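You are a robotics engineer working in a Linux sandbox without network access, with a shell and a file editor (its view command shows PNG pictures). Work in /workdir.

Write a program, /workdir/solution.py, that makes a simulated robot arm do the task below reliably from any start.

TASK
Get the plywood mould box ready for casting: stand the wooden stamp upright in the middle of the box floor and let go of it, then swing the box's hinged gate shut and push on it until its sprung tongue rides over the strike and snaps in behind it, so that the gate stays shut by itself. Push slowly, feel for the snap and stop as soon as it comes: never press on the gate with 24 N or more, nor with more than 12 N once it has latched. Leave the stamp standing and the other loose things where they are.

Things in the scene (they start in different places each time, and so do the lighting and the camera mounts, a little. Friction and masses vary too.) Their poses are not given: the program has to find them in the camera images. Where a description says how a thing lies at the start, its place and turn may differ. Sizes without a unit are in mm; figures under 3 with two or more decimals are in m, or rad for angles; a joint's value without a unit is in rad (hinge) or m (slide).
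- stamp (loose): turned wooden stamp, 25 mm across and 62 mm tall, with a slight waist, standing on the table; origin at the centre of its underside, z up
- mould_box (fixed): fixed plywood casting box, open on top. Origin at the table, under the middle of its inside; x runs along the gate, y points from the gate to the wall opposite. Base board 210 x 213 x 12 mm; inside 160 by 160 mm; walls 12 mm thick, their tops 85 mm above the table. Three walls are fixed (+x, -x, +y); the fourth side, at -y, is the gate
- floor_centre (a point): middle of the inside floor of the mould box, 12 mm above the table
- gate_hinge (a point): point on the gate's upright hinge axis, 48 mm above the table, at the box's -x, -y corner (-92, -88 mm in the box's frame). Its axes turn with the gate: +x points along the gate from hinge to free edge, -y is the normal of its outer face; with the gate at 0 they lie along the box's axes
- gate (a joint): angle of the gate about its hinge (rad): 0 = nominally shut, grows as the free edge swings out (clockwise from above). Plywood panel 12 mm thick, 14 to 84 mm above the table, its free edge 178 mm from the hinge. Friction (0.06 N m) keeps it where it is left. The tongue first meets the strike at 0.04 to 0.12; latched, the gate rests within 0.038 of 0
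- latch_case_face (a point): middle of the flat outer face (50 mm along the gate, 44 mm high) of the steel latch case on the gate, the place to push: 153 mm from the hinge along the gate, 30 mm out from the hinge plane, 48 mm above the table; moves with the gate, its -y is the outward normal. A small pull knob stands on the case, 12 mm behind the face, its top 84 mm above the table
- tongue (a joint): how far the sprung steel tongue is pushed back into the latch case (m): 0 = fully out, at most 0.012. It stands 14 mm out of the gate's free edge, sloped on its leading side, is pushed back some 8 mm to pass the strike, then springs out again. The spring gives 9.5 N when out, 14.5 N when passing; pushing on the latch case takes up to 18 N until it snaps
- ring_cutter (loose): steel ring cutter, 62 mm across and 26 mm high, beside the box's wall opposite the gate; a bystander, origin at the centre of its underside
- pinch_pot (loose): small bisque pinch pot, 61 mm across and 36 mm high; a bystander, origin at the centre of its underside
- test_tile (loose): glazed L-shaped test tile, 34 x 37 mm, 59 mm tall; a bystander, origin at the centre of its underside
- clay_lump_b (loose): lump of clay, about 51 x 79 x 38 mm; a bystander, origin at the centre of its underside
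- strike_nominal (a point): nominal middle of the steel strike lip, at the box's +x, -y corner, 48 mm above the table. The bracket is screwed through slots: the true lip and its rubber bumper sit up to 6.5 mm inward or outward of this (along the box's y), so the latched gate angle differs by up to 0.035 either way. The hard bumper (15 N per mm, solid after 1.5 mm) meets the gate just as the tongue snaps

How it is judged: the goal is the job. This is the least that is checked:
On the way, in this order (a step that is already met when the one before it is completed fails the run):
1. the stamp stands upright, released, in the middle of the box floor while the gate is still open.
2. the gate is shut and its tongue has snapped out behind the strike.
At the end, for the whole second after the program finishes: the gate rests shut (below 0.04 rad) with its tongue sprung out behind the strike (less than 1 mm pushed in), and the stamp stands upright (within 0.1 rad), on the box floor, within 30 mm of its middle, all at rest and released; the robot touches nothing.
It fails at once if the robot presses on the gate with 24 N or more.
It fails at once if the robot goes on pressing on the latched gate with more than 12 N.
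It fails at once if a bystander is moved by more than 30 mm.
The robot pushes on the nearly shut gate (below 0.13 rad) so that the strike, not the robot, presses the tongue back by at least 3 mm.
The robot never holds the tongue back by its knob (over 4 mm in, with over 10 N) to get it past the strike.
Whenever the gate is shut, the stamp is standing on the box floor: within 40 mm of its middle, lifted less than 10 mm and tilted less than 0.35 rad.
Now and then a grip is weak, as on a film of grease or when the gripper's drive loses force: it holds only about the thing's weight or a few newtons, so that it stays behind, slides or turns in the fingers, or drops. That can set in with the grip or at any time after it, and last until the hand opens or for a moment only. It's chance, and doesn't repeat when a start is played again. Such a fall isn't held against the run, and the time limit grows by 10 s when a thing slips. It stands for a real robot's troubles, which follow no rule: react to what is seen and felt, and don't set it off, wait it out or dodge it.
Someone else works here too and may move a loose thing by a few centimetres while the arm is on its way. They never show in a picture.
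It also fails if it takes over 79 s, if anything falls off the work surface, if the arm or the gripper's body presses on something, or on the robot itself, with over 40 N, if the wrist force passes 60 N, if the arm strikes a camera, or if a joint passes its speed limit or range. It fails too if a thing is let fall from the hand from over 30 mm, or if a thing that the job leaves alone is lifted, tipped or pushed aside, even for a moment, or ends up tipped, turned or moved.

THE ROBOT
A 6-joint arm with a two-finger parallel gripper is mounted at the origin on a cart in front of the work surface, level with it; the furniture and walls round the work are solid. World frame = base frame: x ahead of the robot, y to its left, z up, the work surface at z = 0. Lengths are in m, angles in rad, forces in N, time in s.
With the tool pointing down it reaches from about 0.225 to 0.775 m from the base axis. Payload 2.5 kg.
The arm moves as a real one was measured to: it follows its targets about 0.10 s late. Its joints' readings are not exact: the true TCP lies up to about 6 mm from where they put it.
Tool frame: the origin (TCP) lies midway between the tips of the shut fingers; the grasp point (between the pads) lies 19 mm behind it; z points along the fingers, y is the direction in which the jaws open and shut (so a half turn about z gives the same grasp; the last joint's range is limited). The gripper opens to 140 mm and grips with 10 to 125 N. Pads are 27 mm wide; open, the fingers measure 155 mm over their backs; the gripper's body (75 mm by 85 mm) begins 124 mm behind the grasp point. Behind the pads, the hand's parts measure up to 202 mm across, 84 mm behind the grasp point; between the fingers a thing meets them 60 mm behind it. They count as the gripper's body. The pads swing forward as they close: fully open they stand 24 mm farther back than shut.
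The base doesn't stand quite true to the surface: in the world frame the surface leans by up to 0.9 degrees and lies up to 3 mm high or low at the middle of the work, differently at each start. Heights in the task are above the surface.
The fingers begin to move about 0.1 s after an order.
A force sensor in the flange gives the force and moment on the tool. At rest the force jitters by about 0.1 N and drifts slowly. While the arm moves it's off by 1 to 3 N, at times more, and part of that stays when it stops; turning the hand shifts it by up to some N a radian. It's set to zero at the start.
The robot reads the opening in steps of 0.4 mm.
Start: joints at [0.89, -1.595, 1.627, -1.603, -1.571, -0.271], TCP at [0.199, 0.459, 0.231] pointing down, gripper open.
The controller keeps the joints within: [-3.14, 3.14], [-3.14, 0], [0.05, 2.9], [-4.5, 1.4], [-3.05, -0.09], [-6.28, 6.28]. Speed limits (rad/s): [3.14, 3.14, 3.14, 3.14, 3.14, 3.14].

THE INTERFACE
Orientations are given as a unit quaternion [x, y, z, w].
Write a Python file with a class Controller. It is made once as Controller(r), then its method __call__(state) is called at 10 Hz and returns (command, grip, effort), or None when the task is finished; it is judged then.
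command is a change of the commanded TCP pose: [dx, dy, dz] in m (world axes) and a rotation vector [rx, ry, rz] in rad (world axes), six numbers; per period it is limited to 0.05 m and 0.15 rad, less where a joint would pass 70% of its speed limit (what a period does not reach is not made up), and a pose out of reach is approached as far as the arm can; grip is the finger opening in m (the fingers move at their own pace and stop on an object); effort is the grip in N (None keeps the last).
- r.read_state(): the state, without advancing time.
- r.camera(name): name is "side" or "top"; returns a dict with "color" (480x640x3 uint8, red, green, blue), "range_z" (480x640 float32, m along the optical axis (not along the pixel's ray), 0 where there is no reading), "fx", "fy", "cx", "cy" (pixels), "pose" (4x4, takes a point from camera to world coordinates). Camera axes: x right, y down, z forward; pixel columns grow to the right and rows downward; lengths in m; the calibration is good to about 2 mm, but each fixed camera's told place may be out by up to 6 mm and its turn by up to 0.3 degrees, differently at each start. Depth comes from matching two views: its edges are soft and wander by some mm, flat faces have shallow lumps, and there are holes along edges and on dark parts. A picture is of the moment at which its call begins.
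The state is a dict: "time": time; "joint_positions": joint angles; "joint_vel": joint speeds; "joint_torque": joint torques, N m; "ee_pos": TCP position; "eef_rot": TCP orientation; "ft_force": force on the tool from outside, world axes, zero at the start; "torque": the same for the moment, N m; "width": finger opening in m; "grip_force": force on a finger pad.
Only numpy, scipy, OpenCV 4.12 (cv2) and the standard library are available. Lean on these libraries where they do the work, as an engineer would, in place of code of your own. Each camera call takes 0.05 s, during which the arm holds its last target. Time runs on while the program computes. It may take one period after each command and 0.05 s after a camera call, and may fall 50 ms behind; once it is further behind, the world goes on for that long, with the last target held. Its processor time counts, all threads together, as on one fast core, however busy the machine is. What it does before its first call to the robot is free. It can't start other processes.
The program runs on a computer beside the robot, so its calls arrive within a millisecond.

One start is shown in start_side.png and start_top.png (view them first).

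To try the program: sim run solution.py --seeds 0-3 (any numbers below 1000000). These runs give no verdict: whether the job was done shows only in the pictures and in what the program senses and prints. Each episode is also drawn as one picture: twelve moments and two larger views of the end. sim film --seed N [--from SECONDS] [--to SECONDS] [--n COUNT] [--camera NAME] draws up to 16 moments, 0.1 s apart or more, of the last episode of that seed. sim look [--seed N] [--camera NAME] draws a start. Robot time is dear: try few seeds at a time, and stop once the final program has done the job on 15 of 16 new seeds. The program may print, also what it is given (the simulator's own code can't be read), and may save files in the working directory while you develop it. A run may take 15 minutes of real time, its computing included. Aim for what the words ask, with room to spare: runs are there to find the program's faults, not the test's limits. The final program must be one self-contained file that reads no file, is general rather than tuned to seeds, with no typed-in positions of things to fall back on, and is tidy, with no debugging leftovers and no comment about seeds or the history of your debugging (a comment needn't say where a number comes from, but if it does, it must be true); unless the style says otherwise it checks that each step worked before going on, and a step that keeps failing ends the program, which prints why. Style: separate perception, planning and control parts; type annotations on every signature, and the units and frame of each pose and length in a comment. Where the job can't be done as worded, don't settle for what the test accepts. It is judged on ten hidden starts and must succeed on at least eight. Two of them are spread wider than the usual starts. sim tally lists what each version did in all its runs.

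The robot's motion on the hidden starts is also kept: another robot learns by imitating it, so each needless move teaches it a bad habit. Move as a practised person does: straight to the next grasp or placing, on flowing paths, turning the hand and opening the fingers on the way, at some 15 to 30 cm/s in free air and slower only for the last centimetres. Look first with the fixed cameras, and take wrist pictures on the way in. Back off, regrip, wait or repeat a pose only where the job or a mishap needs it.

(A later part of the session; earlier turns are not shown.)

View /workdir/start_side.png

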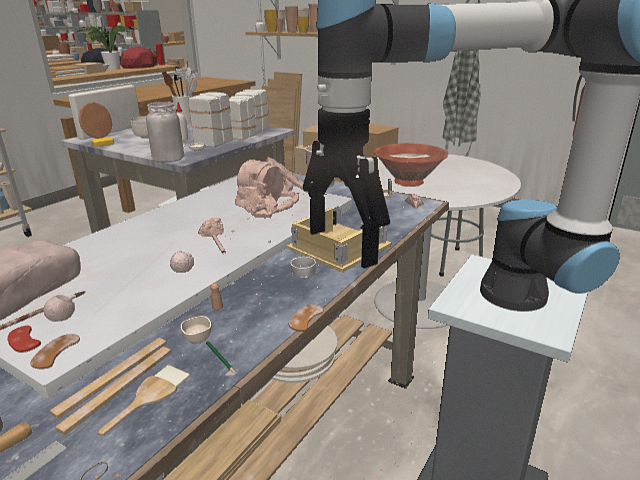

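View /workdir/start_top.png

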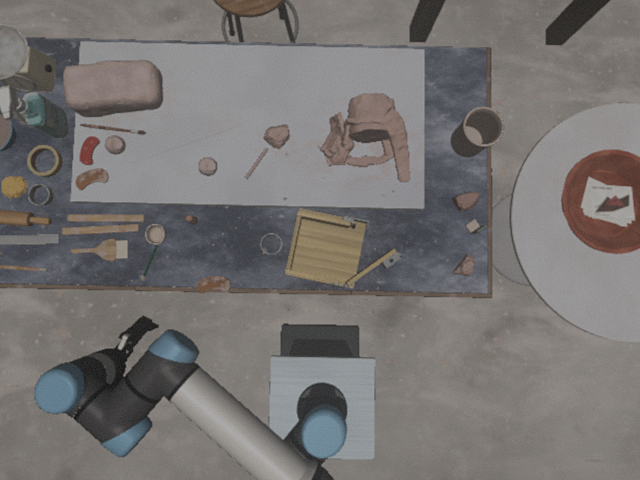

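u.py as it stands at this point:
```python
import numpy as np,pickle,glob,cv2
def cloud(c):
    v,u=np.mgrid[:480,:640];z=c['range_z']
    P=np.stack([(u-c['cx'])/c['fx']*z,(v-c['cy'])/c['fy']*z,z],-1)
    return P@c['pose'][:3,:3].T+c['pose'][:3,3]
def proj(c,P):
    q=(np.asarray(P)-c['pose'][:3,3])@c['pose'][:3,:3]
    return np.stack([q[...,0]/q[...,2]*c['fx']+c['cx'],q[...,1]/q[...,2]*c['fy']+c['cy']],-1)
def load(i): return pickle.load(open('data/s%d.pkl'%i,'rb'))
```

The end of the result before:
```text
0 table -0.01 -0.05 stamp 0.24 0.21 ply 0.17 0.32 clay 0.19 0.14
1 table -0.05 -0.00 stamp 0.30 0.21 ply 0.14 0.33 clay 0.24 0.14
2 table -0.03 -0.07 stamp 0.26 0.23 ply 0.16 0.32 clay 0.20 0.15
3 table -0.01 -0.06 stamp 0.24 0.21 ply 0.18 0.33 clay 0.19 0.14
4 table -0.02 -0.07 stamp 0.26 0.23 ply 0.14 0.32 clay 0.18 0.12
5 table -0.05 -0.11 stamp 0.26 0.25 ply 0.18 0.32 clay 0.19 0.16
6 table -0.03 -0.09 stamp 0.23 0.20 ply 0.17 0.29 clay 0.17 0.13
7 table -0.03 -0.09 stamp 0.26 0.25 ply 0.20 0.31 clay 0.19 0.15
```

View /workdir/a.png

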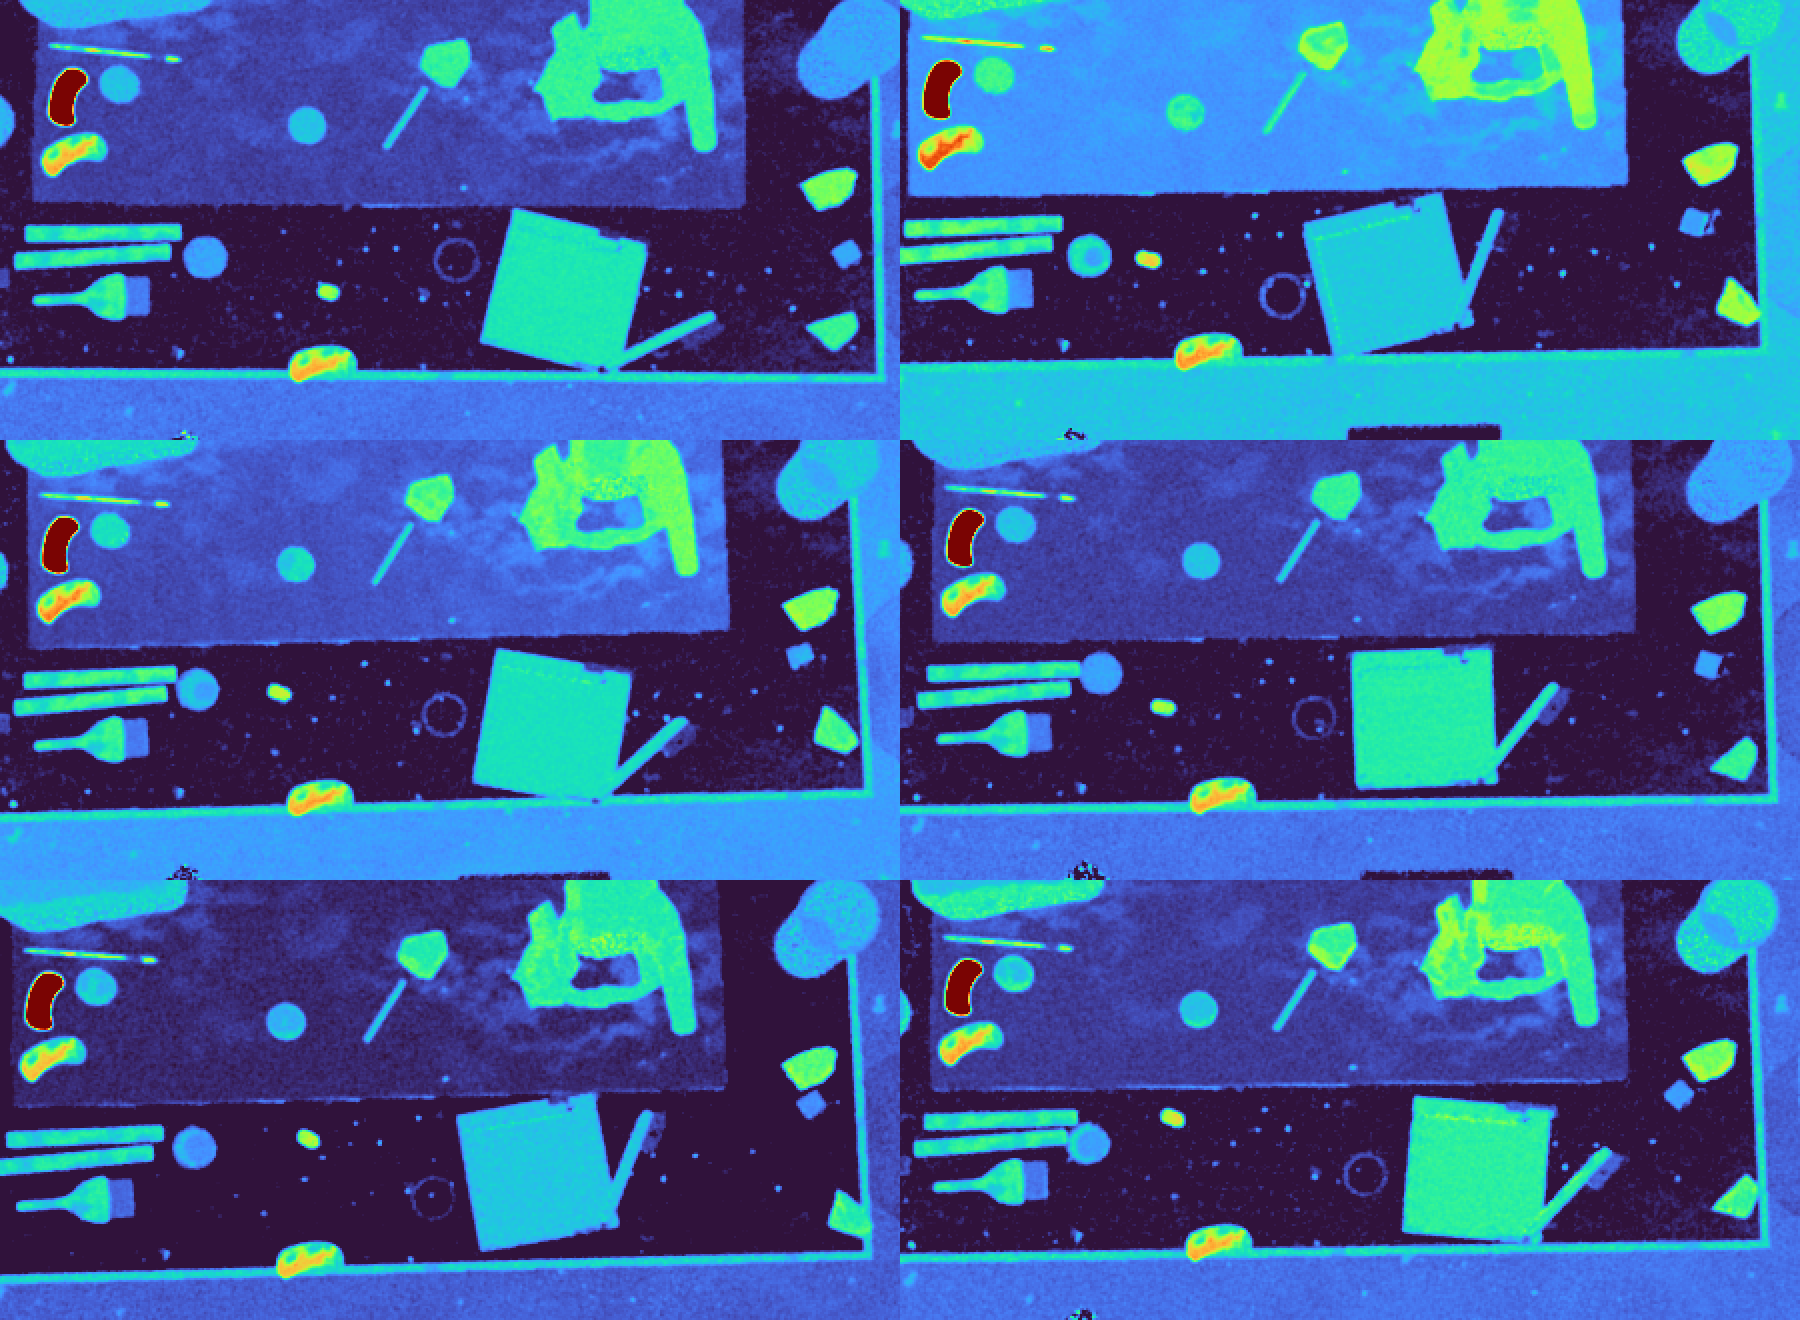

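```bash
cd /workdir; cat > v4.py <<'E'
from u import *
from scipy.spatial.transform import Rotation as Ro
R=[]
for i in range(4):
    d=load(i);st=d['st'];Rm=Ro.from_quat(st['eef_rot']).as_matrix();row=[]
    for n,(u0,v0,w,h),k in(('side',(295,180,100,100),4),('top',(120,305,50,50),8)):
        c=d[n][0];im=cv2.resize(cv2.convertScaleAbs(c['color'][v0:v0+h,u0:u0+w,::-1],alpha=2),None,fx=k,fy=k,interpolation=cv2.INTER_CUBIC)
        for s in(-1,1):
            p=np.array([[x,s*y,z] for x in(-.0135,.0135) for y in(.07,.0775) for z in(-.024,-.024-.05)])@Rm.T+st['ee_pos']
            q=(proj(c,p)-[u0,v0]+.5)*k-.5
            cv2.polylines(im,[cv2.convexHull(q.astype('f4')).round().astype('i4')],True,(0,0,255))
        row.append(im)
    R.append(np.vstack(row))
cv2.imwrite('a.png',np.hstack(R))
E
python3 v4.py
```

View /workdir/a.png

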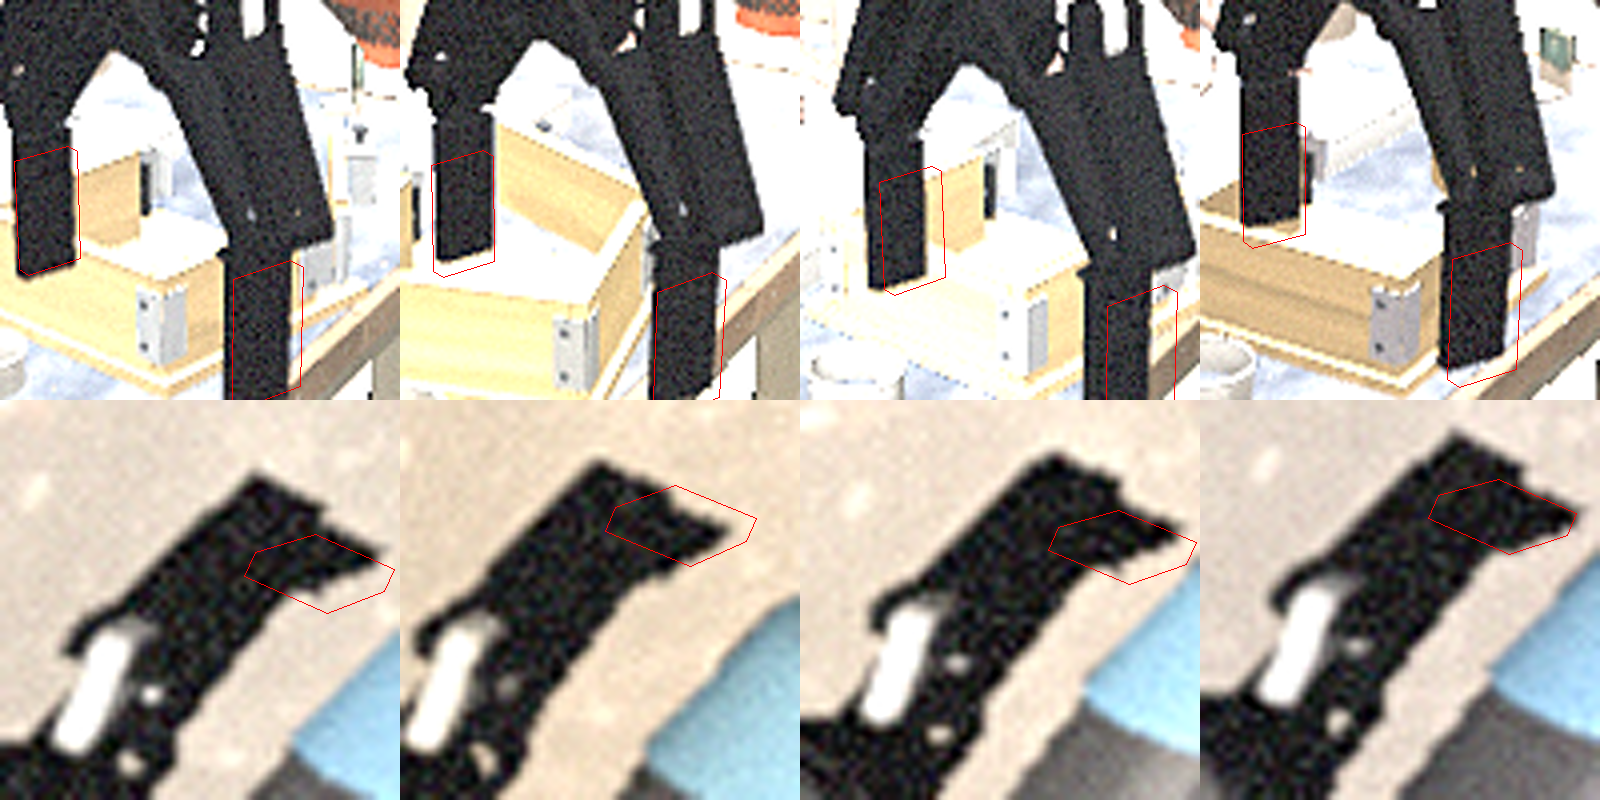

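```bash
cd /workdir; cat > v5.py <<'E'
from u import *
from scipy.spatial.transform import Rotation as Ro
from scipy.optimize import least_squares
from scipy.ndimage import map_coordinates
D=[load(i) for i in range(8)]
def edges(c,st,par,n):
    hw,yin,t0,t1,sb=par
    Rm=Ro.from_quat(st['eef_rot']).as_matrix();out=[]
    for s in((-1,1) if n=='side' else (1,)):
        p=np.array([[x,s*y,z] for x in(-hw,hw) for y,z in((yin,-sb),(yin+t0,-sb),(yin,-sb-.05),(yin+t1,-sb-.05))])
        q=proj(c,p@Rm.T+st['ee_pos']);h=cv2.convexHull(q.astype('f4'),returnPoints=False)[:,0]
        for a,b in zip(h,np.roll(h,-1)):
            L=np.linalg.norm(q[b]-q[a])
            if L<2.5 or (p[a,2]<-sb-.04 and p[b,2]<-sb-.04):continue
            t=np.linspace(.15,.85,int(L))[:,None];pts=q[a]+t*(q[b]-q[a]);z=p[a,2]+t[:,0]*(p[b,2]-p[a,2])
            nn=(q[b]-q[a])[::-1]*[1,-1]/L
            if nn@(pts[0]-q.mean(0))<0:nn=-nn
            k=z>-sb-(.045 if n=='side' else .025)
            out.append((pts[k],nn,s))
    return out
for n in('side','top'):
  for i,d in enumerate(D):
    c=d[n][0];g=c['color'].astype('f4').mean(2)
    E=edges(c,d['st'],(.0135,.07,.002,.006,.024),n)
    pts=np.vstack([e[0] for e in E]);nn=np.vstack([np.tile(e[1],(len(e[0]),1)) for e in E])
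    gc=np.clip(g,0,70)
    sh=np.stack(np.meshgrid(*[np.arange(-10,10.1,.5)]*2),-1).reshape(-1,1,2)
    f=lambda im,p:map_coordinates(im,[p[...,1],p[...,0]],order=1)
    sc=(f(gc,pts+sh+1.2*nn)-f(gc,pts+sh-1.2*nn)).mean(1);s0=sh[sc.argmax(),0]
    t=np.arange(-2.5,2.6,.25);res=[]
    for p,m,s in E:
        pr=f(g,p[:,None]+s0+t[:,None]*m);lo=pr[:,:3].mean(1);hi=pr[:,-3:].mean(1)
        off=(((hi[:,None]-pr)/(hi-lo+1e-6)[:,None]).clip(0,1).sum(1)-len(t)/2)*.25
        res.append('%+d(%+.1f,%+.1f) %+.2f'%(s,*m,np.median(off)))
    print(n,i,s0,round(sc.max()),' | '.join(res))
E
python3 v5.py
```

```text
side 0 [-1.5  4. ] 42 -1(+1.0,+0.1) +0.02 | -1(+0.4,+0.9) -0.05 | -1(-1.0,-0.0) +0.93 | +1(+0.3,+1.0) -1.73 | +1(-1.0,+0.1) +0.28 | +1(+1.0,-0.0) +0.38
side 1 [-0.5 -3. ] 42 -1(+1.0,+0.1) +0.20 | -1(+0.4,+0.9) +1.70 | -1(-1.0,-0.0) +0.84 | +1(+0.3,+1.0) +0.19 | +1(-1.0,+0.1) -0.14 | +1(+1.0,-0.0) +0.39
side 2 [-5. -1.] 41 -1(+1.0,+0.1) +0.15 | -1(+0.4,+0.9) -0.22 | -1(-1.0,-0.0) +0.90 | +1(+0.3,+0.9) +0.70 | +1(-1.0,+0.1) +0.24 | +1(+1.0,-0.0) +0.53
side 3 [-2. -2.] 46 -1(+1.0,+0.1) +0.69 | -1(+0.3,+1.0) +0.16 | -1(-1.0,-0.0) +0.52 | +1(+1.0,+0.0) +0.43 | +1(+0.3,+1.0) -0.12 | +1(-1.0,+0.1) -0.07
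side 4 [-1.5 -1. ] 20 -1(+1.0,+0.1) +0.22 | -1(+0.3,+0.9) +1.19 | -1(-1.0,-0.1) +0.73 | +1(+1.0,+0.0) +0.61 | +1(+0.3,+1.0) -0.58 | +1(-1.0,+0.0) +0.06
side 5 [-1.   0.5] 46 -1(+1.0,+0.1) +0.24 | -1(+0.4,+0.9) +0.40 | -1(-1.0,-0.0) +0.57 | +1(+0.3,+0.9) -2.00 | +1(-1.0,+0.1) -0.03 | +1(+1.0,-0.0) +0.41
side 6 [-1.5 -3.5] 45 -1(+1.0,+0.1) +0.44 | -1(+0.3,+0.9) +1.33 | -1(-1.0,-0.0) +0.67 | +1(+1.0,+0.0) +0.47 | +1(+0.3,+1.0) -0.03 | +1(-1.0,+0.1) +0.38
side 7 [-2.  -1.5] 25 -1(+1.0,+0.1) +0.51 | -1(+0.3,+0.9) +1.94 | -1(-1.0,-0.0) +0.74 | +1(+0.3,+1.0) +0.15 | +1(-1.0,+0.1) +0.50 | +1(+1.0,-0.0) +0.36
top 0 [ 0.  -3.5] 43 +1(+0.4,+0.9) -0.05 | +1(-0.1,-1.0) +0.36 | +1(+0.4,-0.9) +0.63
top 1 [-2.5 -0.5] 43 +1(+0.4,+0.9) +0.60 | +1(-0.2,-1.0) +0.39 | +1(+0.4,-0.9) +0.30
top 2 [-1.  -3.5] 46 +1(+0.3,+0.9) +0.74 | +1(-0.1,-1.0) -0.19 | +1(+0.4,-0.9) +0.46
top 3 [ 2. -2.] 44 +1(+0.3,+1.0) +0.64 | +1(-0.1,-1.0) +0.65 | +1(+0.4,-0.9) +0.20
top 4 [-7. -5.] 44 +1(+0.4,+0.9) +0.08 | +1(-0.2,-1.0) +0.34 | +1(+0.4,-0.9) +0.74
top 5 [ 0.  -2.5] 45 +1(+0.3,+1.0) +0.60 | +1(-0.1,-1.0) +0.18 | +1(+0.4,-0.9) +0.46
top 6 [ 1. -1.] 41 +1(+0.3,+1.0) +0.73 | +1(-0.1,-1.0) +1.82 | +1(+0.4,-0.9) +0.51
top 7 [ 1.5 -0.5] 45 +1(+0.3,+0.9) +0.18 | +1(-0.1,-1.0) +1.22 | +1(+0.4,-0.9) +0.57
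```

```bash
cd /workdir; cat > p1.py <<'E'
"""Stand the stamp in the mould box, swing the gate shut and latch it by feel.

Units are m, rad, N and s throughout; image positions are in pixels (column, row).
Frames:
  world  the robot's base frame; both cameras are shifted to agree with the arm's own readings
  box    origin on the table under the middle of the box, x along the shut gate, y away from it
  gate   origin on the hinge axis, x towards the free edge, -y the outward normal
  tool   origin at the TCP, z along the fingers, y along the jaws' travel
A "height" is measured from the table's surface, not from world z = 0.
"""
from __future__ import annotations

from collections import deque
from collections.abc import Callable, Generator, Iterator, Sequence
from dataclasses import dataclass, replace
from functools import cached_property
from itertools import product
from typing import Any

import cv2
import numpy as np
from numpy.typing import ArrayLike, NDArray
from scipy.optimize import least_squares
from scipy.spatial.transform import Rotation, Slerp

Array = NDArray[np.floating]
State = dict[str, Any]
Command = tuple[Array, float, float]  # TCP step (m, rad; world axes), opening (m), grip effort (N)
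Steps = Generator[Command, None, Any]

UP = np.array([0.0, 0.0, 1.0])  # world
PERIOD = 0.1  # s
REACH = (0.225, 0.775)  # m from the base axis

# The stamp (m). Its outline is given as (distance from the underside, radius).
STAMP_HEIGHT = 0.062
STAMP_RADIUS = 0.0125
STAMP_BODY = ((0.0, 0.0125), (0.025, 0.0115), (0.045, 0.0085))
STAMP_HEAD = ((0.045, 0.0085), (0.055, 0.010), (0.060, 0.007), (0.062, 0.002))
STAMP_DROOP = 0.045  # rad, slope of its axis when it lies on foot and head

# The box (m, box frame) and its gate (m, gate frame).
FLOOR_HEIGHT = 0.012
WALL_HEIGHT = 0.085
WALL_THICKNESS = 0.012
WALL_MIDDLE = 0.086  # from the box's middle to the middle of a wall
BOARD_HALF = 0.105
HINGE = np.array([-0.092, -0.088])
GATE_LENGTH = 0.178
LATCH_FACE = np.array([0.153, -0.030])
LATCH_HALF_LENGTH = 0.025
STRIKE_FIRST_MET = 0.12  # rad, the widest gate angle at which the tongue can meet the strike

# The hand (m, tool frame).
PAD_HALF_WIDTH = 0.0135
PAD_THICKNESS = 0.0075
PAD_LENGTH = 0.065
WRIST_BEHIND_TCP = 0.344


class TaskFailure(Exception):
    """A step cannot be done; the message says why."""


def turn_2d(angle: float) -> Array:
    """2x2 matrix of an anticlockwise turn by `angle` (rad)."""
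    return np.array([[np.cos(angle), -np.sin(angle)], [np.sin(angle), np.cos(angle)]])


def unit(vector: Array) -> Array:
    """`vector` scaled to length 1."""
    return vector / np.linalg.norm(vector)


def pad_setback(opening: float) -> float:
    """How far (m) the fingertips stand behind the TCP at `opening` (m); they swing on 0.1 m links."""
    return 0.1 * (0.9988 - float(np.sqrt(1.0 - (opening / 0.2 - 0.049) ** 2)))


@dataclass(frozen=True)
class Pose:
    """A pose of the TCP."""

    pos: Array  # m, world
    rot: Rotation  # tool to world

    def to_world(self, points: ArrayLike) -> Array:
        """Tool-frame points (m) in the world frame (m)."""
        return self.rot.apply(points) + self.pos

    def backed_off(self, distance: float) -> Array:
        """World position (m) of the TCP when drawn back `distance` (m) along the fingers."""
        return self.to_world([0.0, 0.0, -distance])


# --------------------------------------------------------------------------------------------
# Perception
# --------------------------------------------------------------------------------------------


@dataclass(frozen=True)
class Table:
    """The work surface: z = slope . (x, y) + level (m, world)."""

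    slope: Array
    level: float

    def height(self, points: Array) -> Array:
        """Height (m) of world points (m)."""
        return points[..., 2] - points[..., :2] @ self.slope - self.level

    def point(self, xy: Array, height: float) -> Array:
        """The world point (m) at `height` (m) over `xy` (m, world)."""
        return np.array([xy[0], xy[1], xy[:2] @ self.slope + self.level + height])

    def hit(self, origin: Array, ray: Array, height: float) -> Array:
        """The world point (m) at which a ray from `origin` (m, world) comes down to `height` (m)."""
        return origin + ray * (height - self.height(origin)) / (ray[2] - ray[:2] @ self.slope)


@dataclass(frozen=True)
class Stamp:
    """Where the stamp is."""

    foot: Array  # m, world: centre of the underside
    axis: Array  # unit vector from foot to head, world

    @property
    def standing(self) -> bool:
        """Whether it is upright."""
        return bool(self.axis[2] > 0.9)

    @property
    def middle(self) -> Array:
        """The point half way up its axis (m, world)."""
        return self.foot + self.axis * STAMP_HEIGHT / 2

    def solids(self) -> list[Array]:
        """Corner points (m, world) of its two convex parts."""
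        across = unit(np.cross(self.axis, [1.0, 0.0, 0.0] if self.standing else UP))
        angles = np.linspace(0.0, 2 * np.pi, 16, endpoint=False)[:, None]
        ring = np.cos(angles) * across + np.sin(angles) * np.cross(self.axis, across)
        return [np.vstack([self.foot + along * self.axis + radius * ring for along, radius in part])
                for part in (STAMP_BODY, STAMP_HEAD)]


@dataclass(frozen=True)
class Box:
    """Where the mould box is, and how far its gate stands open."""

    centre: Array  # m, world xy
    yaw: float  # rad, of the box's x axis in the world
    gate: float  # rad

    def to_world(self, xy: ArrayLike) -> Array:
        """Box-frame xy (m) as world xy (m)."""
        return np.asarray(xy) @ turn_2d(self.yaw).T + self.centre

    def gate_to_world(self, xy: ArrayLike, angle: float) -> Array:
        """Gate-frame xy (m) as world xy (m), with the gate at `angle` (rad)."""
        return self.to_world(np.asarray(xy) @ turn_2d(-angle).T + HINGE)

    def over_board(self, xy: Array) -> bool:
        """Whether world `xy` (m) lies over the base board."""
        return bool(np.abs((xy[:2] - self.centre) @ turn_2d(self.yaw)).max() < BOARD_HALF)

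    def panels(self) -> Array:
        """Ends (m, world xy) of the middle lines of the three walls and, last, of the gate."""
        w = WALL_MIDDLE
        corners = self.to_world([[-w, -0.075], [-w, w], [w, w], [w, -0.075]])
        gate = self.gate_to_world([[0.0, 0.0], [GATE_LENGTH, 0.0]], self.gate)
        return np.array([corners[0:2], corners[1:3], corners[2:4], gate])


class Picture:
    """One colour and depth picture."""

    def __init__(self, shot: dict[str, Any], shift: Array) -> None:
        """`shift` (m, world) corrects the camera's told place."""
        self.shot = shot
        self.axes = shot["pose"][:3, :3]  # camera to world
        self.origin = shot["pose"][:3, 3] + shift  # m, world
        self.focal = np.array([shot["fx"], shot["fy"]])  # px
        self.centre = np.array([shot["cx"], shot["cy"]])  # px

    def project(self, points: Array) -> Array:
        """Pixels of world points (m)."""
        local = (points - self.origin) @ self.axes
        return local[..., :2] / local[..., 2:] * self.focal + self.centre

    def ray(self, pixel: Array) -> Array:
        """Unit vector (world) along which `pixel` looks."""
        return unit(self.axes @ np.append((pixel - self.centre) / self.focal, 1.0))

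    @cached_property
    def cloud(self) -> Array:
        """World point (m) of every pixel; NaN where there is no depth."""
        depth = cv2.medianBlur(self.shot["range_z"], 3)
        depth[depth == 0] = np.nan
        rows, cols = np.indices(depth.shape, dtype=np.float32)
        local = np.dstack([(cols - float(self.centre[0])) / float(self.focal[0]) * depth,
                           (rows - float(self.centre[1])) / float(self.focal[1]) * depth, depth])
        return cv2.transform(local, np.column_stack([self.axes, self.origin]))

    @cached_property
    def redness(self) -> Array:
        """A colour ratio that is high on the stamp's wood and about the same on table and plywood."""
        logs = cv2.log(cv2.GaussianBlur(self.shot["color"].astype(np.float32), (3, 3), 0.6) + 8.0)
        return cv2.transform(logs, np.array([[1.0, -1.5, 0.5]]))

    @cached_property
    def darkness(self) -> Array:
        """Negative log brightness, high on the black fingers."""
        grey = cv2.cvtColor(self.shot["color"], cv2.COLOR_RGB2GRAY).astype(np.float32)
        return -cv2.log(np.minimum(grey, 110.0) + 20.0)

    def outline(self, solids: Sequence[Array], covers: Sequence[Array] = ()) -> tuple[Array, Array]:
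        """Points (px) and outward normals along the outline of convex solids, except behind covers.

        Solids and covers are given by their corner points (m, world).
        """
        hulls = [cv2.convexHull(self.project(s).astype(np.float32))[:, 0] for s in (*solids, *covers)]
        points, normals = [], []
        for hull in hulls[:len(solids)]:
            edges = np.roll(hull, -1, axis=0) - hull
            lengths = np.linalg.norm(edges, axis=1)
            ends = np.cumsum(lengths)
            for along in np.arange(0.5, ends[-1], 1.0):
                i = np.searchsorted(ends, along)
                tangent = edges[i] / lengths[i]
                point = hull[i] + edges[i] - tangent * (ends[i] - along)
                normal = np.array([tangent[1], -tangent[0]])
                outside = tuple(map(float, point + 0.5 * normal))
                if all(cv2.pointPolygonTest(other, outside, False) < 0 for other in hulls):
                    points.append(point)
                    normals.append(normal)
        return np.reshape(points, (-1, 2)), np.reshape(normals, (-1, 2))


def match_outline(image: Array, outline: tuple[Array, Array], reach: int) -> tuple[Array, float]:
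    """The shift (px, up to `reach`) with most contrast from inside to outside, and that contrast."""
    points, normals = outline
    best, contrast = np.zeros(2), 0.0
    if len(points) == 0:
        return best, contrast
    for span, step, gaps in ((reach, 1.0, (1.5,)), (1.0, 0.2, (0.7, 1.6))):
        offsets = np.arange(-span, span + step / 2, step)
        shifts = best + np.stack(np.meshgrid(offsets, offsets), axis=-1).reshape(-1, 2)
        scores = np.zeros(len(shifts))
        for gap, sign in product(gaps, (1.0, -1.0)):
            where = shifts[:, None].astype(np.float32) + (points - sign * gap * normals).astype(np.float32)
            samples = cv2.remap(image, where, None, cv2.INTER_LINEAR, borderMode=cv2.BORDER_REPLICATE)
            scores += sign * samples.mean(axis=1) / len(gaps)
        best, contrast = shifts[scores.argmax()], float(scores.max())
    return best, contrast


def table_pixels(picture: Picture, table: Table, band: float) -> NDArray[np.bool_]:
    """Mask of the pixels within reach and within `band` (m) of the table, clear of soft edges."""
    cloud = picture.cloud
    near = (np.abs(table.height(cloud)) < band) & (np.hypot(cloud[..., 0], cloud[..., 1]) < REACH[1])
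    return cv2.erode(near.astype(np.uint8), np.ones((5, 5), np.uint8)) > 0


def fit_table(pictures: Sequence[Picture]) -> Table:
    """The plane of the work surface, each picture counting the same."""
    table = Table(np.zeros(2), 0.0)
    for band in (0.02, 0.008):
        clouds = [picture.cloud[table_pixels(picture, table, band)] for picture in pictures]
        if min(map(len, clouds)) < 500:
            raise TaskFailure("the work surface is not in view")
        points = np.vstack([c[np.linspace(0, len(c) - 1, 1500).astype(int)] for c in clouds])
        design = np.column_stack([points[:, :2], np.ones(len(points))])
        plane = least_squares(lambda p: design @ p - points[:, 2], np.zeros(3), lambda p: design.copy(),
                              loss="cauchy", f_scale=0.002).x
        table = Table(plane[:2], float(plane[2]))
    return table


class HeightMap:
    """Heights (m) of whatever stands on the table, on a grid over the arm's reach."""

    CELL = 0.003  # m
    CORNER = np.array([0.0, -0.9])  # m, world xy of cell (0, 0)
    SHAPE = (600, 320)  # rows along y, columns along x

    def __init__(self) -> None:
        """Start with a bare table."""
        self.grid = np.zeros(self.SHAPE, np.float32)

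    @classmethod
    def cells(cls, points: Array) -> NDArray[np.int32]:
        """(column, row) of world points (m)."""
        cells = np.rint((points[..., :2] - cls.CORNER) / cls.CELL).astype(np.int32)
        return np.clip(cells, 0, np.array(cls.SHAPE[::-1], np.int32) - 1)

    def update(self, picture: Picture, table: Table, ceiling: float) -> None:
        """Take over what the picture shows; all above `ceiling` (m) is the arm and is left out."""
        heights = table.height(picture.cloud).astype(np.float32)
        arm = cv2.dilate((heights > ceiling).astype(np.uint8), np.ones((11, 11), np.uint8)) > 0
        usable = (heights > -0.02) & ~arm
        cols, rows = self.cells(picture.cloud[usable]).T
        seen = np.full(self.SHAPE, -1.0, np.float32)
        np.maximum.at(seen, (rows, cols), heights[usable])
        seen = cv2.morphologyEx(seen, cv2.MORPH_CLOSE, np.ones((3, 3), np.uint8))
        self.grid = np.where(seen > -1.0, seen, self.grid)


def fit_box(heights: HeightMap) -> Box:
    """Find the three walls and the gate among the things of about their height."""
    tall = ((heights.grid > 0.055) & (heights.grid < 0.1)).astype(np.float32)
    coarse = cv2.resize(tall, None, fx=0.5, fy=0.5, interpolation=cv2.INTER_AREA)
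    cell, half = 2 * heights.CELL, 24  # m, cells
    best, box = 0.0, None
    for yaw in np.radians(np.arange(-180, 180, 6)):
        walls = np.rint(Box(np.zeros(2), yaw, 0.0).panels()[:3] / cell).astype(np.int32) + half
        template = cv2.polylines(np.zeros((2 * half + 1,) * 2, np.float32), list(walls), False, 1.0, 2)
        template = template - cv2.GaussianBlur(template, (0, 0), 3.0)
        _, score, _, corner = cv2.minMaxLoc(cv2.matchTemplate(coarse, template, cv2.TM_CCORR))
        if score > best:
            best, box = score, Box(heights.CORNER + (np.add(corner, half) + 0.25) * cell, yaw, 0.0)
    if box is None:
        raise TaskFailure("the mould box is not in view")

    def cover(ends: Array) -> float:
        """Share of the line between two world xy points (m) that is tall."""
        cols, rows = heights.cells(np.linspace(*ends, 40)).T
        return float(cv2.blur(tall, (3, 3))[rows, cols].mean())

    def distances(params: Array) -> Array:
        """Distance (m) of each tall point from the nearest panel of Box(x, y, yaw, gate)."""
        start, end = Box(params[:2], *params[2:]).panels().transpose(1, 0, 2)
        span, offset = end - start, points[:, None] - start
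        share = np.clip((offset * span).sum(-1) / (span * span).sum(-1), 0.0, 1.0)
        return np.linalg.norm(offset - share[..., None] * span, axis=-1).min(axis=1)

    box = max((replace(box, gate=angle) for angle in np.arange(0.0, 2.2, 0.03)),
              key=lambda b: cover(b.panels()[3]))
    params = np.array([*box.centre, box.yaw, box.gate])
    points = np.argwhere(tall > 0)[:, ::-1] * heights.CELL + heights.CORNER
    for hardware in (box.gate_to_world([LATCH_FACE[0], 0.0], box.gate), box.to_world([WALL_MIDDLE, -0.08])):
        points = points[np.linalg.norm(points - hardware, axis=1) > 0.035]
    points = points[distances(params) < 0.02]
    params = least_squares(distances, params, loss="soft_l1", f_scale=0.006, x_scale=[1, 1, 8, 8]).x
    box = Box(params[:2], *params[2:])
    if min(cover(ends) for ends in box.panels()) < 0.4:
        raise TaskFailure("no box with three walls and a gate was found")
    return box


def sight_pads(picture: Picture, hand: Pose, opening: float) -> list[tuple[Array, Array]]:
    """For each finger pad in view: where the arm puts its tip (m, world), and the ray it is seen on."""
    tip, inner = -pad_setback(opening), opening / 2  # m, tool
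    sightings = []
    for side in (1.0, -1.0):
        section = ((inner, tip), (inner + 0.0035, tip), (inner, tip - 0.05), (inner + PAD_THICKNESS, tip - 0.05))
        pad = hand.to_world([[x, side * y, z] for x in (-0.014, 0.014) for y, z in section])
        linkage = hand.to_world(list(product((-0.02, 0.02), (side * (inner - 0.005), side * (inner + 0.03)),
                                             (tip - 0.048, tip - 0.12))))
        point = hand.to_world([0.0, side * inner, tip])
        pixel = picture.project(point)
        col, row = np.rint(pixel).astype(int)
        window = picture.shot["range_z"][max(row - 6, 0):row + 7, max(col - 6, 0):col + 7]
        hidden = (window > 0) & (window < (point - picture.origin) @ picture.axes[:, 2] - 0.1)
        if window.size == 0 or hidden.mean() > 0.5:
            continue
        shift, contrast = match_outline(picture.darkness, picture.outline([pad], [linkage]), 12)
        if contrast > 0.3:
            sightings.append((point, picture.ray(pixel + shift)))
    return sightings


def camera_shifts(pictures: dict[str, Picture], feet: dict[str, Array], hand: Pose,
                  opening: float) -> dict[str, Array]:
    """Shifts (m, world) that make both cameras agree with the arm on the pads, and on the stamp's foot."""
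    pad_error, foot_error, mount_error = 0.001, 0.002, 0.008  # m
    pick = dict(zip(pictures, np.split(np.eye(6), 2)))
    rows = [np.eye(6) / mount_error, (pick["top"] - pick["side"]) / foot_error]
    values = [np.zeros(6), (feet["side"] - feet["top"]) / foot_error]
    for name, picture in pictures.items():
        for point, ray in sight_pads(picture, hand, opening):
            across = (np.eye(3) - np.outer(ray, ray)) / pad_error
            rows.append(across @ pick[name])
            values.append(across @ (point - picture.origin))
    shifts = np.linalg.lstsq(np.vstack(rows), np.concatenate(values), rcond=None)[0]
    return {name: pick[name] @ shifts for name in pictures}


class Perception:
    """What the two fixed cameras tell of the table, the box and the stamp."""

    STAMP_REDNESS = 0.13  # over the table's
    GOOD_MATCH = 0.4  # outline contrast; 1 for a perfect picture

    def __init__(self, camera: Callable[[str], dict[str, Any]], hand: Pose, opening: float) -> None:
        """Survey the scene, with the hand at rest, at `opening` (m) and clear of the table."""
        self.camera = camera
        told = {name: Picture(camera(name), np.zeros(3)) for name in ("top", "side")}
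        tables = {name: fit_table([picture]) for name, picture in told.items()}
        self.neutral = {name: float(np.median(picture.redness[table_pixels(picture, tables[name], 0.008)]))
                        for name, picture in told.items()}
        self.scenery = {name: np.zeros_like(picture.redness) for name, picture in told.items()}

        feet = {"top": self._first_sight(told["top"], tables["top"]).foot}
        guess = Stamp(tables["side"].point(feet["top"], 0.0), UP)
        stamp, contrast = self._fit(told["side"], self._wood("side", told["side"]), tables["side"], guess, 14)
        feet["side"] = (stamp if contrast > self.GOOD_MATCH else guess).foot

        self.shifts = camera_shifts(told, feet, hand, opening)
        pictures = {name: Picture(told[name].shot, self.shifts[name]) for name in told}
        self.table = fit_table(list(pictures.values()))
        foot = np.mean([feet[name] + self.shifts[name] for name in told], axis=0)
        self.stamp = Stamp(self.table.point(foot, 0.0), UP)
        self.heights = HeightMap()
        self.heights.update(pictures["top"], self.table, self.table.height(hand.pos))
        self.box = fit_box(self.heights)
        for name, picture in pictures.items():
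            scenery = cv2.dilate(self._wood(name, picture), np.ones((2, 2), np.uint8))
            hull = cv2.convexHull(np.rint(picture.project(np.vstack(self.stamp.solids()))).astype(np.int32))
            self.scenery[name] = cv2.polylines(cv2.fillConvexPoly(scenery, hull, 0.0), [hull], True, 0.0, 5)

    def follow_stamp(self) -> bool:
        """Look for the standing stamp from the side, near its last place; False if it is not there."""
        picture = self._take("side")
        stamp, contrast = self._fit(picture, self._wood("side", picture), self.table, self.stamp, 32)
        if contrast > self.GOOD_MATCH:
            self.stamp = stamp
        return contrast > self.GOOD_MATCH

    def find_stamp(self, hand: Pose) -> bool:
        """Look for the stamp anywhere, standing or lying, from above; False if it is not in view."""
        top = self._take("top")
        wood = self._wood("top", top)
        wood[self.table.height(top.cloud) > 0.12] = 0.0
        fits = [self._fit(top, wood, self.table, guess, 4)
                for xy, support, _ in self._blobs(top, wood, self.table)
                for guess in self._resting_poses(xy, support)]
        fits = sorted((fit for fit in fits if fit[1] > self.GOOD_MATCH), key=lambda fit: -fit[1])
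        if not fits:
            return False
        self.stamp = fits[0][0]
        if not self.stamp.standing:
            self.stamp = self._settle_heading(top, wood)
            self.heights.update(top, self.table, self.table.height(hand.pos) - 0.02)
        return True

    def _take(self, name: str) -> Picture:
        """A new picture from the camera `name`."""
        return Picture(self.camera(name), self.shifts[name])

    def _wood(self, name: str, picture: Picture) -> Array:
        """Per pixel, 0 to 1: has the stamp's colour, and is not part of the scenery."""
        wood = np.clip((picture.redness - self.neutral[name]) / self.STAMP_REDNESS, 0.0, 1.0)
        return wood * (1.0 - np.clip(2.0 * self.scenery[name] - 1.0, 0.0, 1.0))

    def _first_sight(self, top: Picture, table: Table) -> Stamp:
        """The stamp standing on the table, in the top picture."""
        wood = self._wood("top", top)
        fits = [self._fit(top, wood, table, Stamp(table.point(xy, 0.0), UP), 5)
                for xy, support, peak in self._blobs(top, wood, table) if support < 0.02 and 0.03 < peak < 0.08]
        stamp, contrast = max(fits, key=lambda fit: fit[1], default=(None, 0.0))
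        if contrast < self.GOOD_MATCH:
            raise TaskFailure("the stamp is not in view")
        return stamp

    def _resting_poses(self, xy: Array, support: float) -> Iterator[Stamp]:
        """Ways the stamp could rest at world `xy` (m) on something about `support` (m) high."""
        if self.box.over_board(xy):
            support = FLOOR_HEIGHT
        elif support < 0.02:
            support = 0.0
        yield Stamp(self.table.point(xy, support), UP)
        middle = self.table.point(xy, support + STAMP_RADIUS - STAMP_DROOP * STAMP_HEIGHT / 2)
        for heading in np.radians(np.arange(0, 180, 15)):
            yield self._lying(middle, heading)

    def _settle_heading(self, top: Picture, wood: Array) -> Stamp:
        """Refine the lying stamp's heading, and tell its head from its foot with both cameras."""
        side = self._take("side")
        side_wood = self._wood("side", side)
        heading = np.arctan2(self.stamp.axis[1], self.stamp.axis[0])
        fits = []
        for flip, turn in product((0.0, np.pi), np.radians(np.arange(-12, 13, 4))):
            stamp, contrast = self._fit(top, wood, self.table, self._lying(self.stamp.middle, heading + flip + turn), 2)
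            fits.append((stamp, contrast + self._fit(side, side_wood, self.table, stamp, 2)[1]))
        return max(fits, key=lambda fit: fit[1])[0]

    @staticmethod
    def _lying(middle: Array, heading: float) -> Stamp:
        """The stamp lying about `middle` (m, world) with its head towards `heading` (rad, world)."""
        axis = unit(np.array([np.cos(heading), np.sin(heading), -STAMP_DROOP]))
        return Stamp(middle - axis * STAMP_HEIGHT / 2, axis)

    @staticmethod
    def _blobs(top: Picture, wood: Array, table: Table) -> Iterator[tuple[Array, float, float]]:
        """Stamp-sized patches of wood in reach: world xy (m), height around them (m), own height (m)."""
        patches = cv2.morphologyEx((wood > 0.6).astype(np.uint8), cv2.MORPH_OPEN, np.ones((3, 3), np.uint8))
        _, labels, stats, centroids = cv2.connectedComponentsWithStats(patches)
        for label in np.flatnonzero((stats[:, cv2.CC_STAT_AREA] > 20) & (stats[:, cv2.CC_STAT_AREA] < 260)):
            left, upper, width, depth, _ = stats[label]
            window = np.s_[max(upper - 6, 0):upper + depth + 6, max(left - 6, 0):left + width + 6]
            heights = table.height(top.cloud[window])
            inside, valid = labels[window] == label, np.isfinite(heights)
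            if not (inside & valid).any() or not (~inside & valid).any():
                continue
            support, peak = np.percentile(heights[~inside & valid], 30), np.percentile(heights[inside & valid], 95)
            xy = table.hit(top.origin, top.ray(centroids[label]), (support + peak) / 2)[:2]
            if support > -0.02 and peak > support + 0.008 and REACH[0] < np.linalg.norm(xy) < REACH[1]:
                yield xy, float(support), float(peak)

    @staticmethod
    def _fit(picture: Picture, wood: Array, table: Table, guess: Stamp, reach: int) -> tuple[Stamp, float]:
        """Slide `guess` at its height, by up to `reach` (px), onto the wood; also gives the contrast."""
        shift, contrast = match_outline(wood, picture.outline(guess.solids()), reach)
        ray = picture.ray(picture.project(guess.middle) + shift)
        middle = table.hit(picture.origin, ray, table.height(guess.middle))
        return replace(guess, foot=guess.foot + middle - guess.middle), contrast
E
cat > t1.py <<'E'
from u import load
import p1,time,numpy as np,cv2
from p1 import *
np.set_printoptions(precision=1,suppress=True)
cv2.setNumThreads(1)
of=p1.match_outline
def mo(*a):
    r=of(*a);print('    m',a[2],r[0],round(r[1],2));return r
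p1.match_outline=mo
oc=p1.camera_shifts
def cs(pics,feet,hand,op):
    s=oc(pics,feet,hand,op);print('  shifts',s['top']*1e3,s['side']*1e3,'foot before',(feet['top']-feet['side'])*1e3,'after',(feet['top']+s['top']-feet['side']-s['side'])*1e3);return s
p1.camera_shifts=cs
R=[]
for i in range(8):
    d=load(i);st=d['st'];k={'top':0,'side':0}
    def cam(n):
        k[n]+=1;return d[n][min(k[n]-1,2)]
    t=time.process_time();hand=Pose(st['ee_pos'],Rotation.from_quat(st['eef_rot']))
    P=Perception(cam,hand,st['width']);t1=time.process_time()
    s0=P.stamp.foot;P.follow_stamp();t2=time.process_time();s1=P.stamp.foot
    print(i,'t %.2f %.3f'%(t1-t,t2-t1),s0*1e3,(s1-s0)*1e3,P.box.centre*1e3,'%.3f %.3f'%(P.box.yaw,P.box.gate),P.table.slope*1e3)
    pic=P._take('top');im=cv2.resize(cv2.convertScaleAbs(pic.shot['color'][190:310,265:425,::-1],alpha=1.4),None,fx=3,fy=3,interpolation=cv2.INTER_CUBIC)
    L=[[P.table.point(e,.085) for e in p] for p in P.box.panels()]+[[P.table.point(e,.07) for e in P.box.gate_to_world([[.128,-.03],[.178,-.03]],P.box.gate)]]
    for l in L:
        q=((pic.project(np.array(l))-[265,190]+.5)*3-.5)*16;cv2.line(im,*map(tuple,q.round().astype(int)),(0,0,255),1,cv2.LINE_AA,4)
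    R.append(im)
cv2.imwrite('a.png',np.vstack([np.hstack(R[:4]),np.hstack(R[4:])]))
E
OMP_NUM_THREADS=1 OPENBLAS_NUM_THREADS=1 python3 t1.py
```

View /workdir/a.png

```text
    m 5 [-0.2 -0. ] 0.72
    m 14 [ 1.4 -0.4] 0.82
    m 12 [-1.8 -3.4] 1.15
    m 12 [-1.4  1.2] 1.04
    m 12 [-2.2  3.2] 1.02
  shifts [-8.8 -1.2 -9.6] [-5.1  2.3  6.2] foot before [ 1.7  3.  16.5] after [-2.  -0.5  0.7]
    m 32 [-0.4  0.2] 0.82
0 t 0.18 0.012 [469.3 328.4   0.8] [0.3 1.2 0. ] [467.6 -16.3] -0.254 0.858 [-3.  9.]
    m 5 [-0. -0.] 0.8
    m 14 [ 1.8 -3.2] 0.83
    m 12 [-3.8  0.2] 1.08
    m 12 [-0.2 -3.6] 1.09
    m 12 [-1.  -1.4] 0.94
  shifts [-0.3 -6.7 -7.3] [-3.8  4.7 -1.5] foot before [-4.8 11.4  6.2] after [-1.4 -0.   0.5]
    m 32 [-0.2 -0. ] 0.82
1 t 0.19 0.014 [501.5 422.9  -3.7] [ 0.4  0.2 -0. ] [466.4  75.8] 0.230 0.625 [-15.6   2.2]
    m 5 [-0.2 -0. ] 0.72
    m 14 [-0.6 -0.2] 0.83
    m 12 [-2.  -3.2] 1.25
    m 12 [-4.8 -1. ] 1.02
    m 12 [-5.6  1.8] 0.9
  shifts [-7.9 -3.7 -3.5] [-7.8 -3.4  0.9] foot before [-1.7 -0.   4.6] after [-1.8 -0.3  0.3]
    m 32 [-0.4 -0. ] 0.82
2 t 0.15 0.014 [526.7 394.2   0.2] [0.8 0.4 0. ] [457.2 -13.3] -0.208 0.678 [ 6.3 12.8]
    m 5 [-0.   0.2] 0.7
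    m 14 [-1.4 -0.4] 0.83
    m 12 [ 0.4 -1.4] 1.13
    m 12 [-1.6 -4.8] 0.96
    m 12 [-2.2 -2.8] 1.07
  shifts [-3.3  2.3 -3.5] [-5.2  2.1 -4.7] foot before [-3.6 -0.6 -0.9] after [-1.7 -0.4  0.3]
    m 32 [-0.4 -0.2] 0.83
3 t 0.16 0.014 [497.7 423.5  -2.7] [ 1.3 -0.1  0. ] [470.6  35.4] 0.045 0.734 [15.   0.7]
    m 5 [-0.6 -0.2] 0.74
    m 14 [ 1.6 -3.8] 0.82
    m 12 [-2.6 -0.8] 1.2
    m 12 [-1.  -2.2] 0.59
    m 12 [-1.8 -0.6] 0.51
  shifts [-1.1 -7.5  3.5] [-7.3  7.7  2.8] foot before [-8.7 15.4 -0.7] after [-2.5  0.2  0. ]
    m 32 [-0.4 -0.2] 0.82
4 t 0.16 0.013 [545.4 334.1  -3.9] [ 1.4 -0.2 -0. ] [478.2   1.7] 0.161 0.612 [-11.1  -0.4]
    m 5 [-0.2 -0. ] 0.69
    m 14 [1.6 0.2] 0.83
    m 12 [-1.2 -2.2] 1.12
    m 12 [-0.8 -2.8] 1.04
    m 12 [-1.4 -0.6] 1.07
  shifts [-5.2 -3.5  1.3] [-0.8 -2.2 -4. ] foot before [ 3.7  1.1 -5.5] after [-0.7 -0.2 -0.1]
    m 32 [-0.2 -0. ] 0.83
5 t 0.15 0.014 [554.8 403.9   0.9] [0.4 0.2 0. ] [461.2 -54.1] -0.101 0.687 [ 0.2 13.4]
    m 5 [0.6 0.2] 0.62
    m 5 [-3.4 -5.4] 0.26
    m 14 [-0.4 -0.4] 0.82
    m 12 [-0.4 -0.6] 0.94
    m 12 [-1.2 -3.8] 1.07
    m 12 [-2.  -1.6] 0.95
  shifts [-1.  -2.   2.5] [-2.4 -1.2 -5. ] foot before [-1.9  0.8 -7.6] after [-0.6  0.  -0.1]
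    m 32 [-0.2 -0. ] 0.83
6 t 0.17 0.016 [544.5 392.6   1.7] [ 0.4  0.2 -0. ] [470.4  -7.6] -0.076 0.485 [-6.6 -0.2]
    m 5 [-0.2 -0. ] 0.74
    m 14 [-1.6  0.4] 0.85
    m 12 [-0.  -0.2] 1.25
    m 12 [-1.8 -1.8] 0.74
    m 12 [-2.4  0.2] 0.63
  shifts [-0.6  0.6 -1.7] [-2.2 -2.8 -2.1] foot before [-1.9 -3.4 -0.3] after [-0.3 -0.   0.1]
    m 32 [-0.   0.2] 0.85
7 t 0.16 0.015 [442.2 302.    2.5] [-0.5  0.7  0. ] [472.7 -33.7] -0.120 0.594 [ 7.1 11.9]
```

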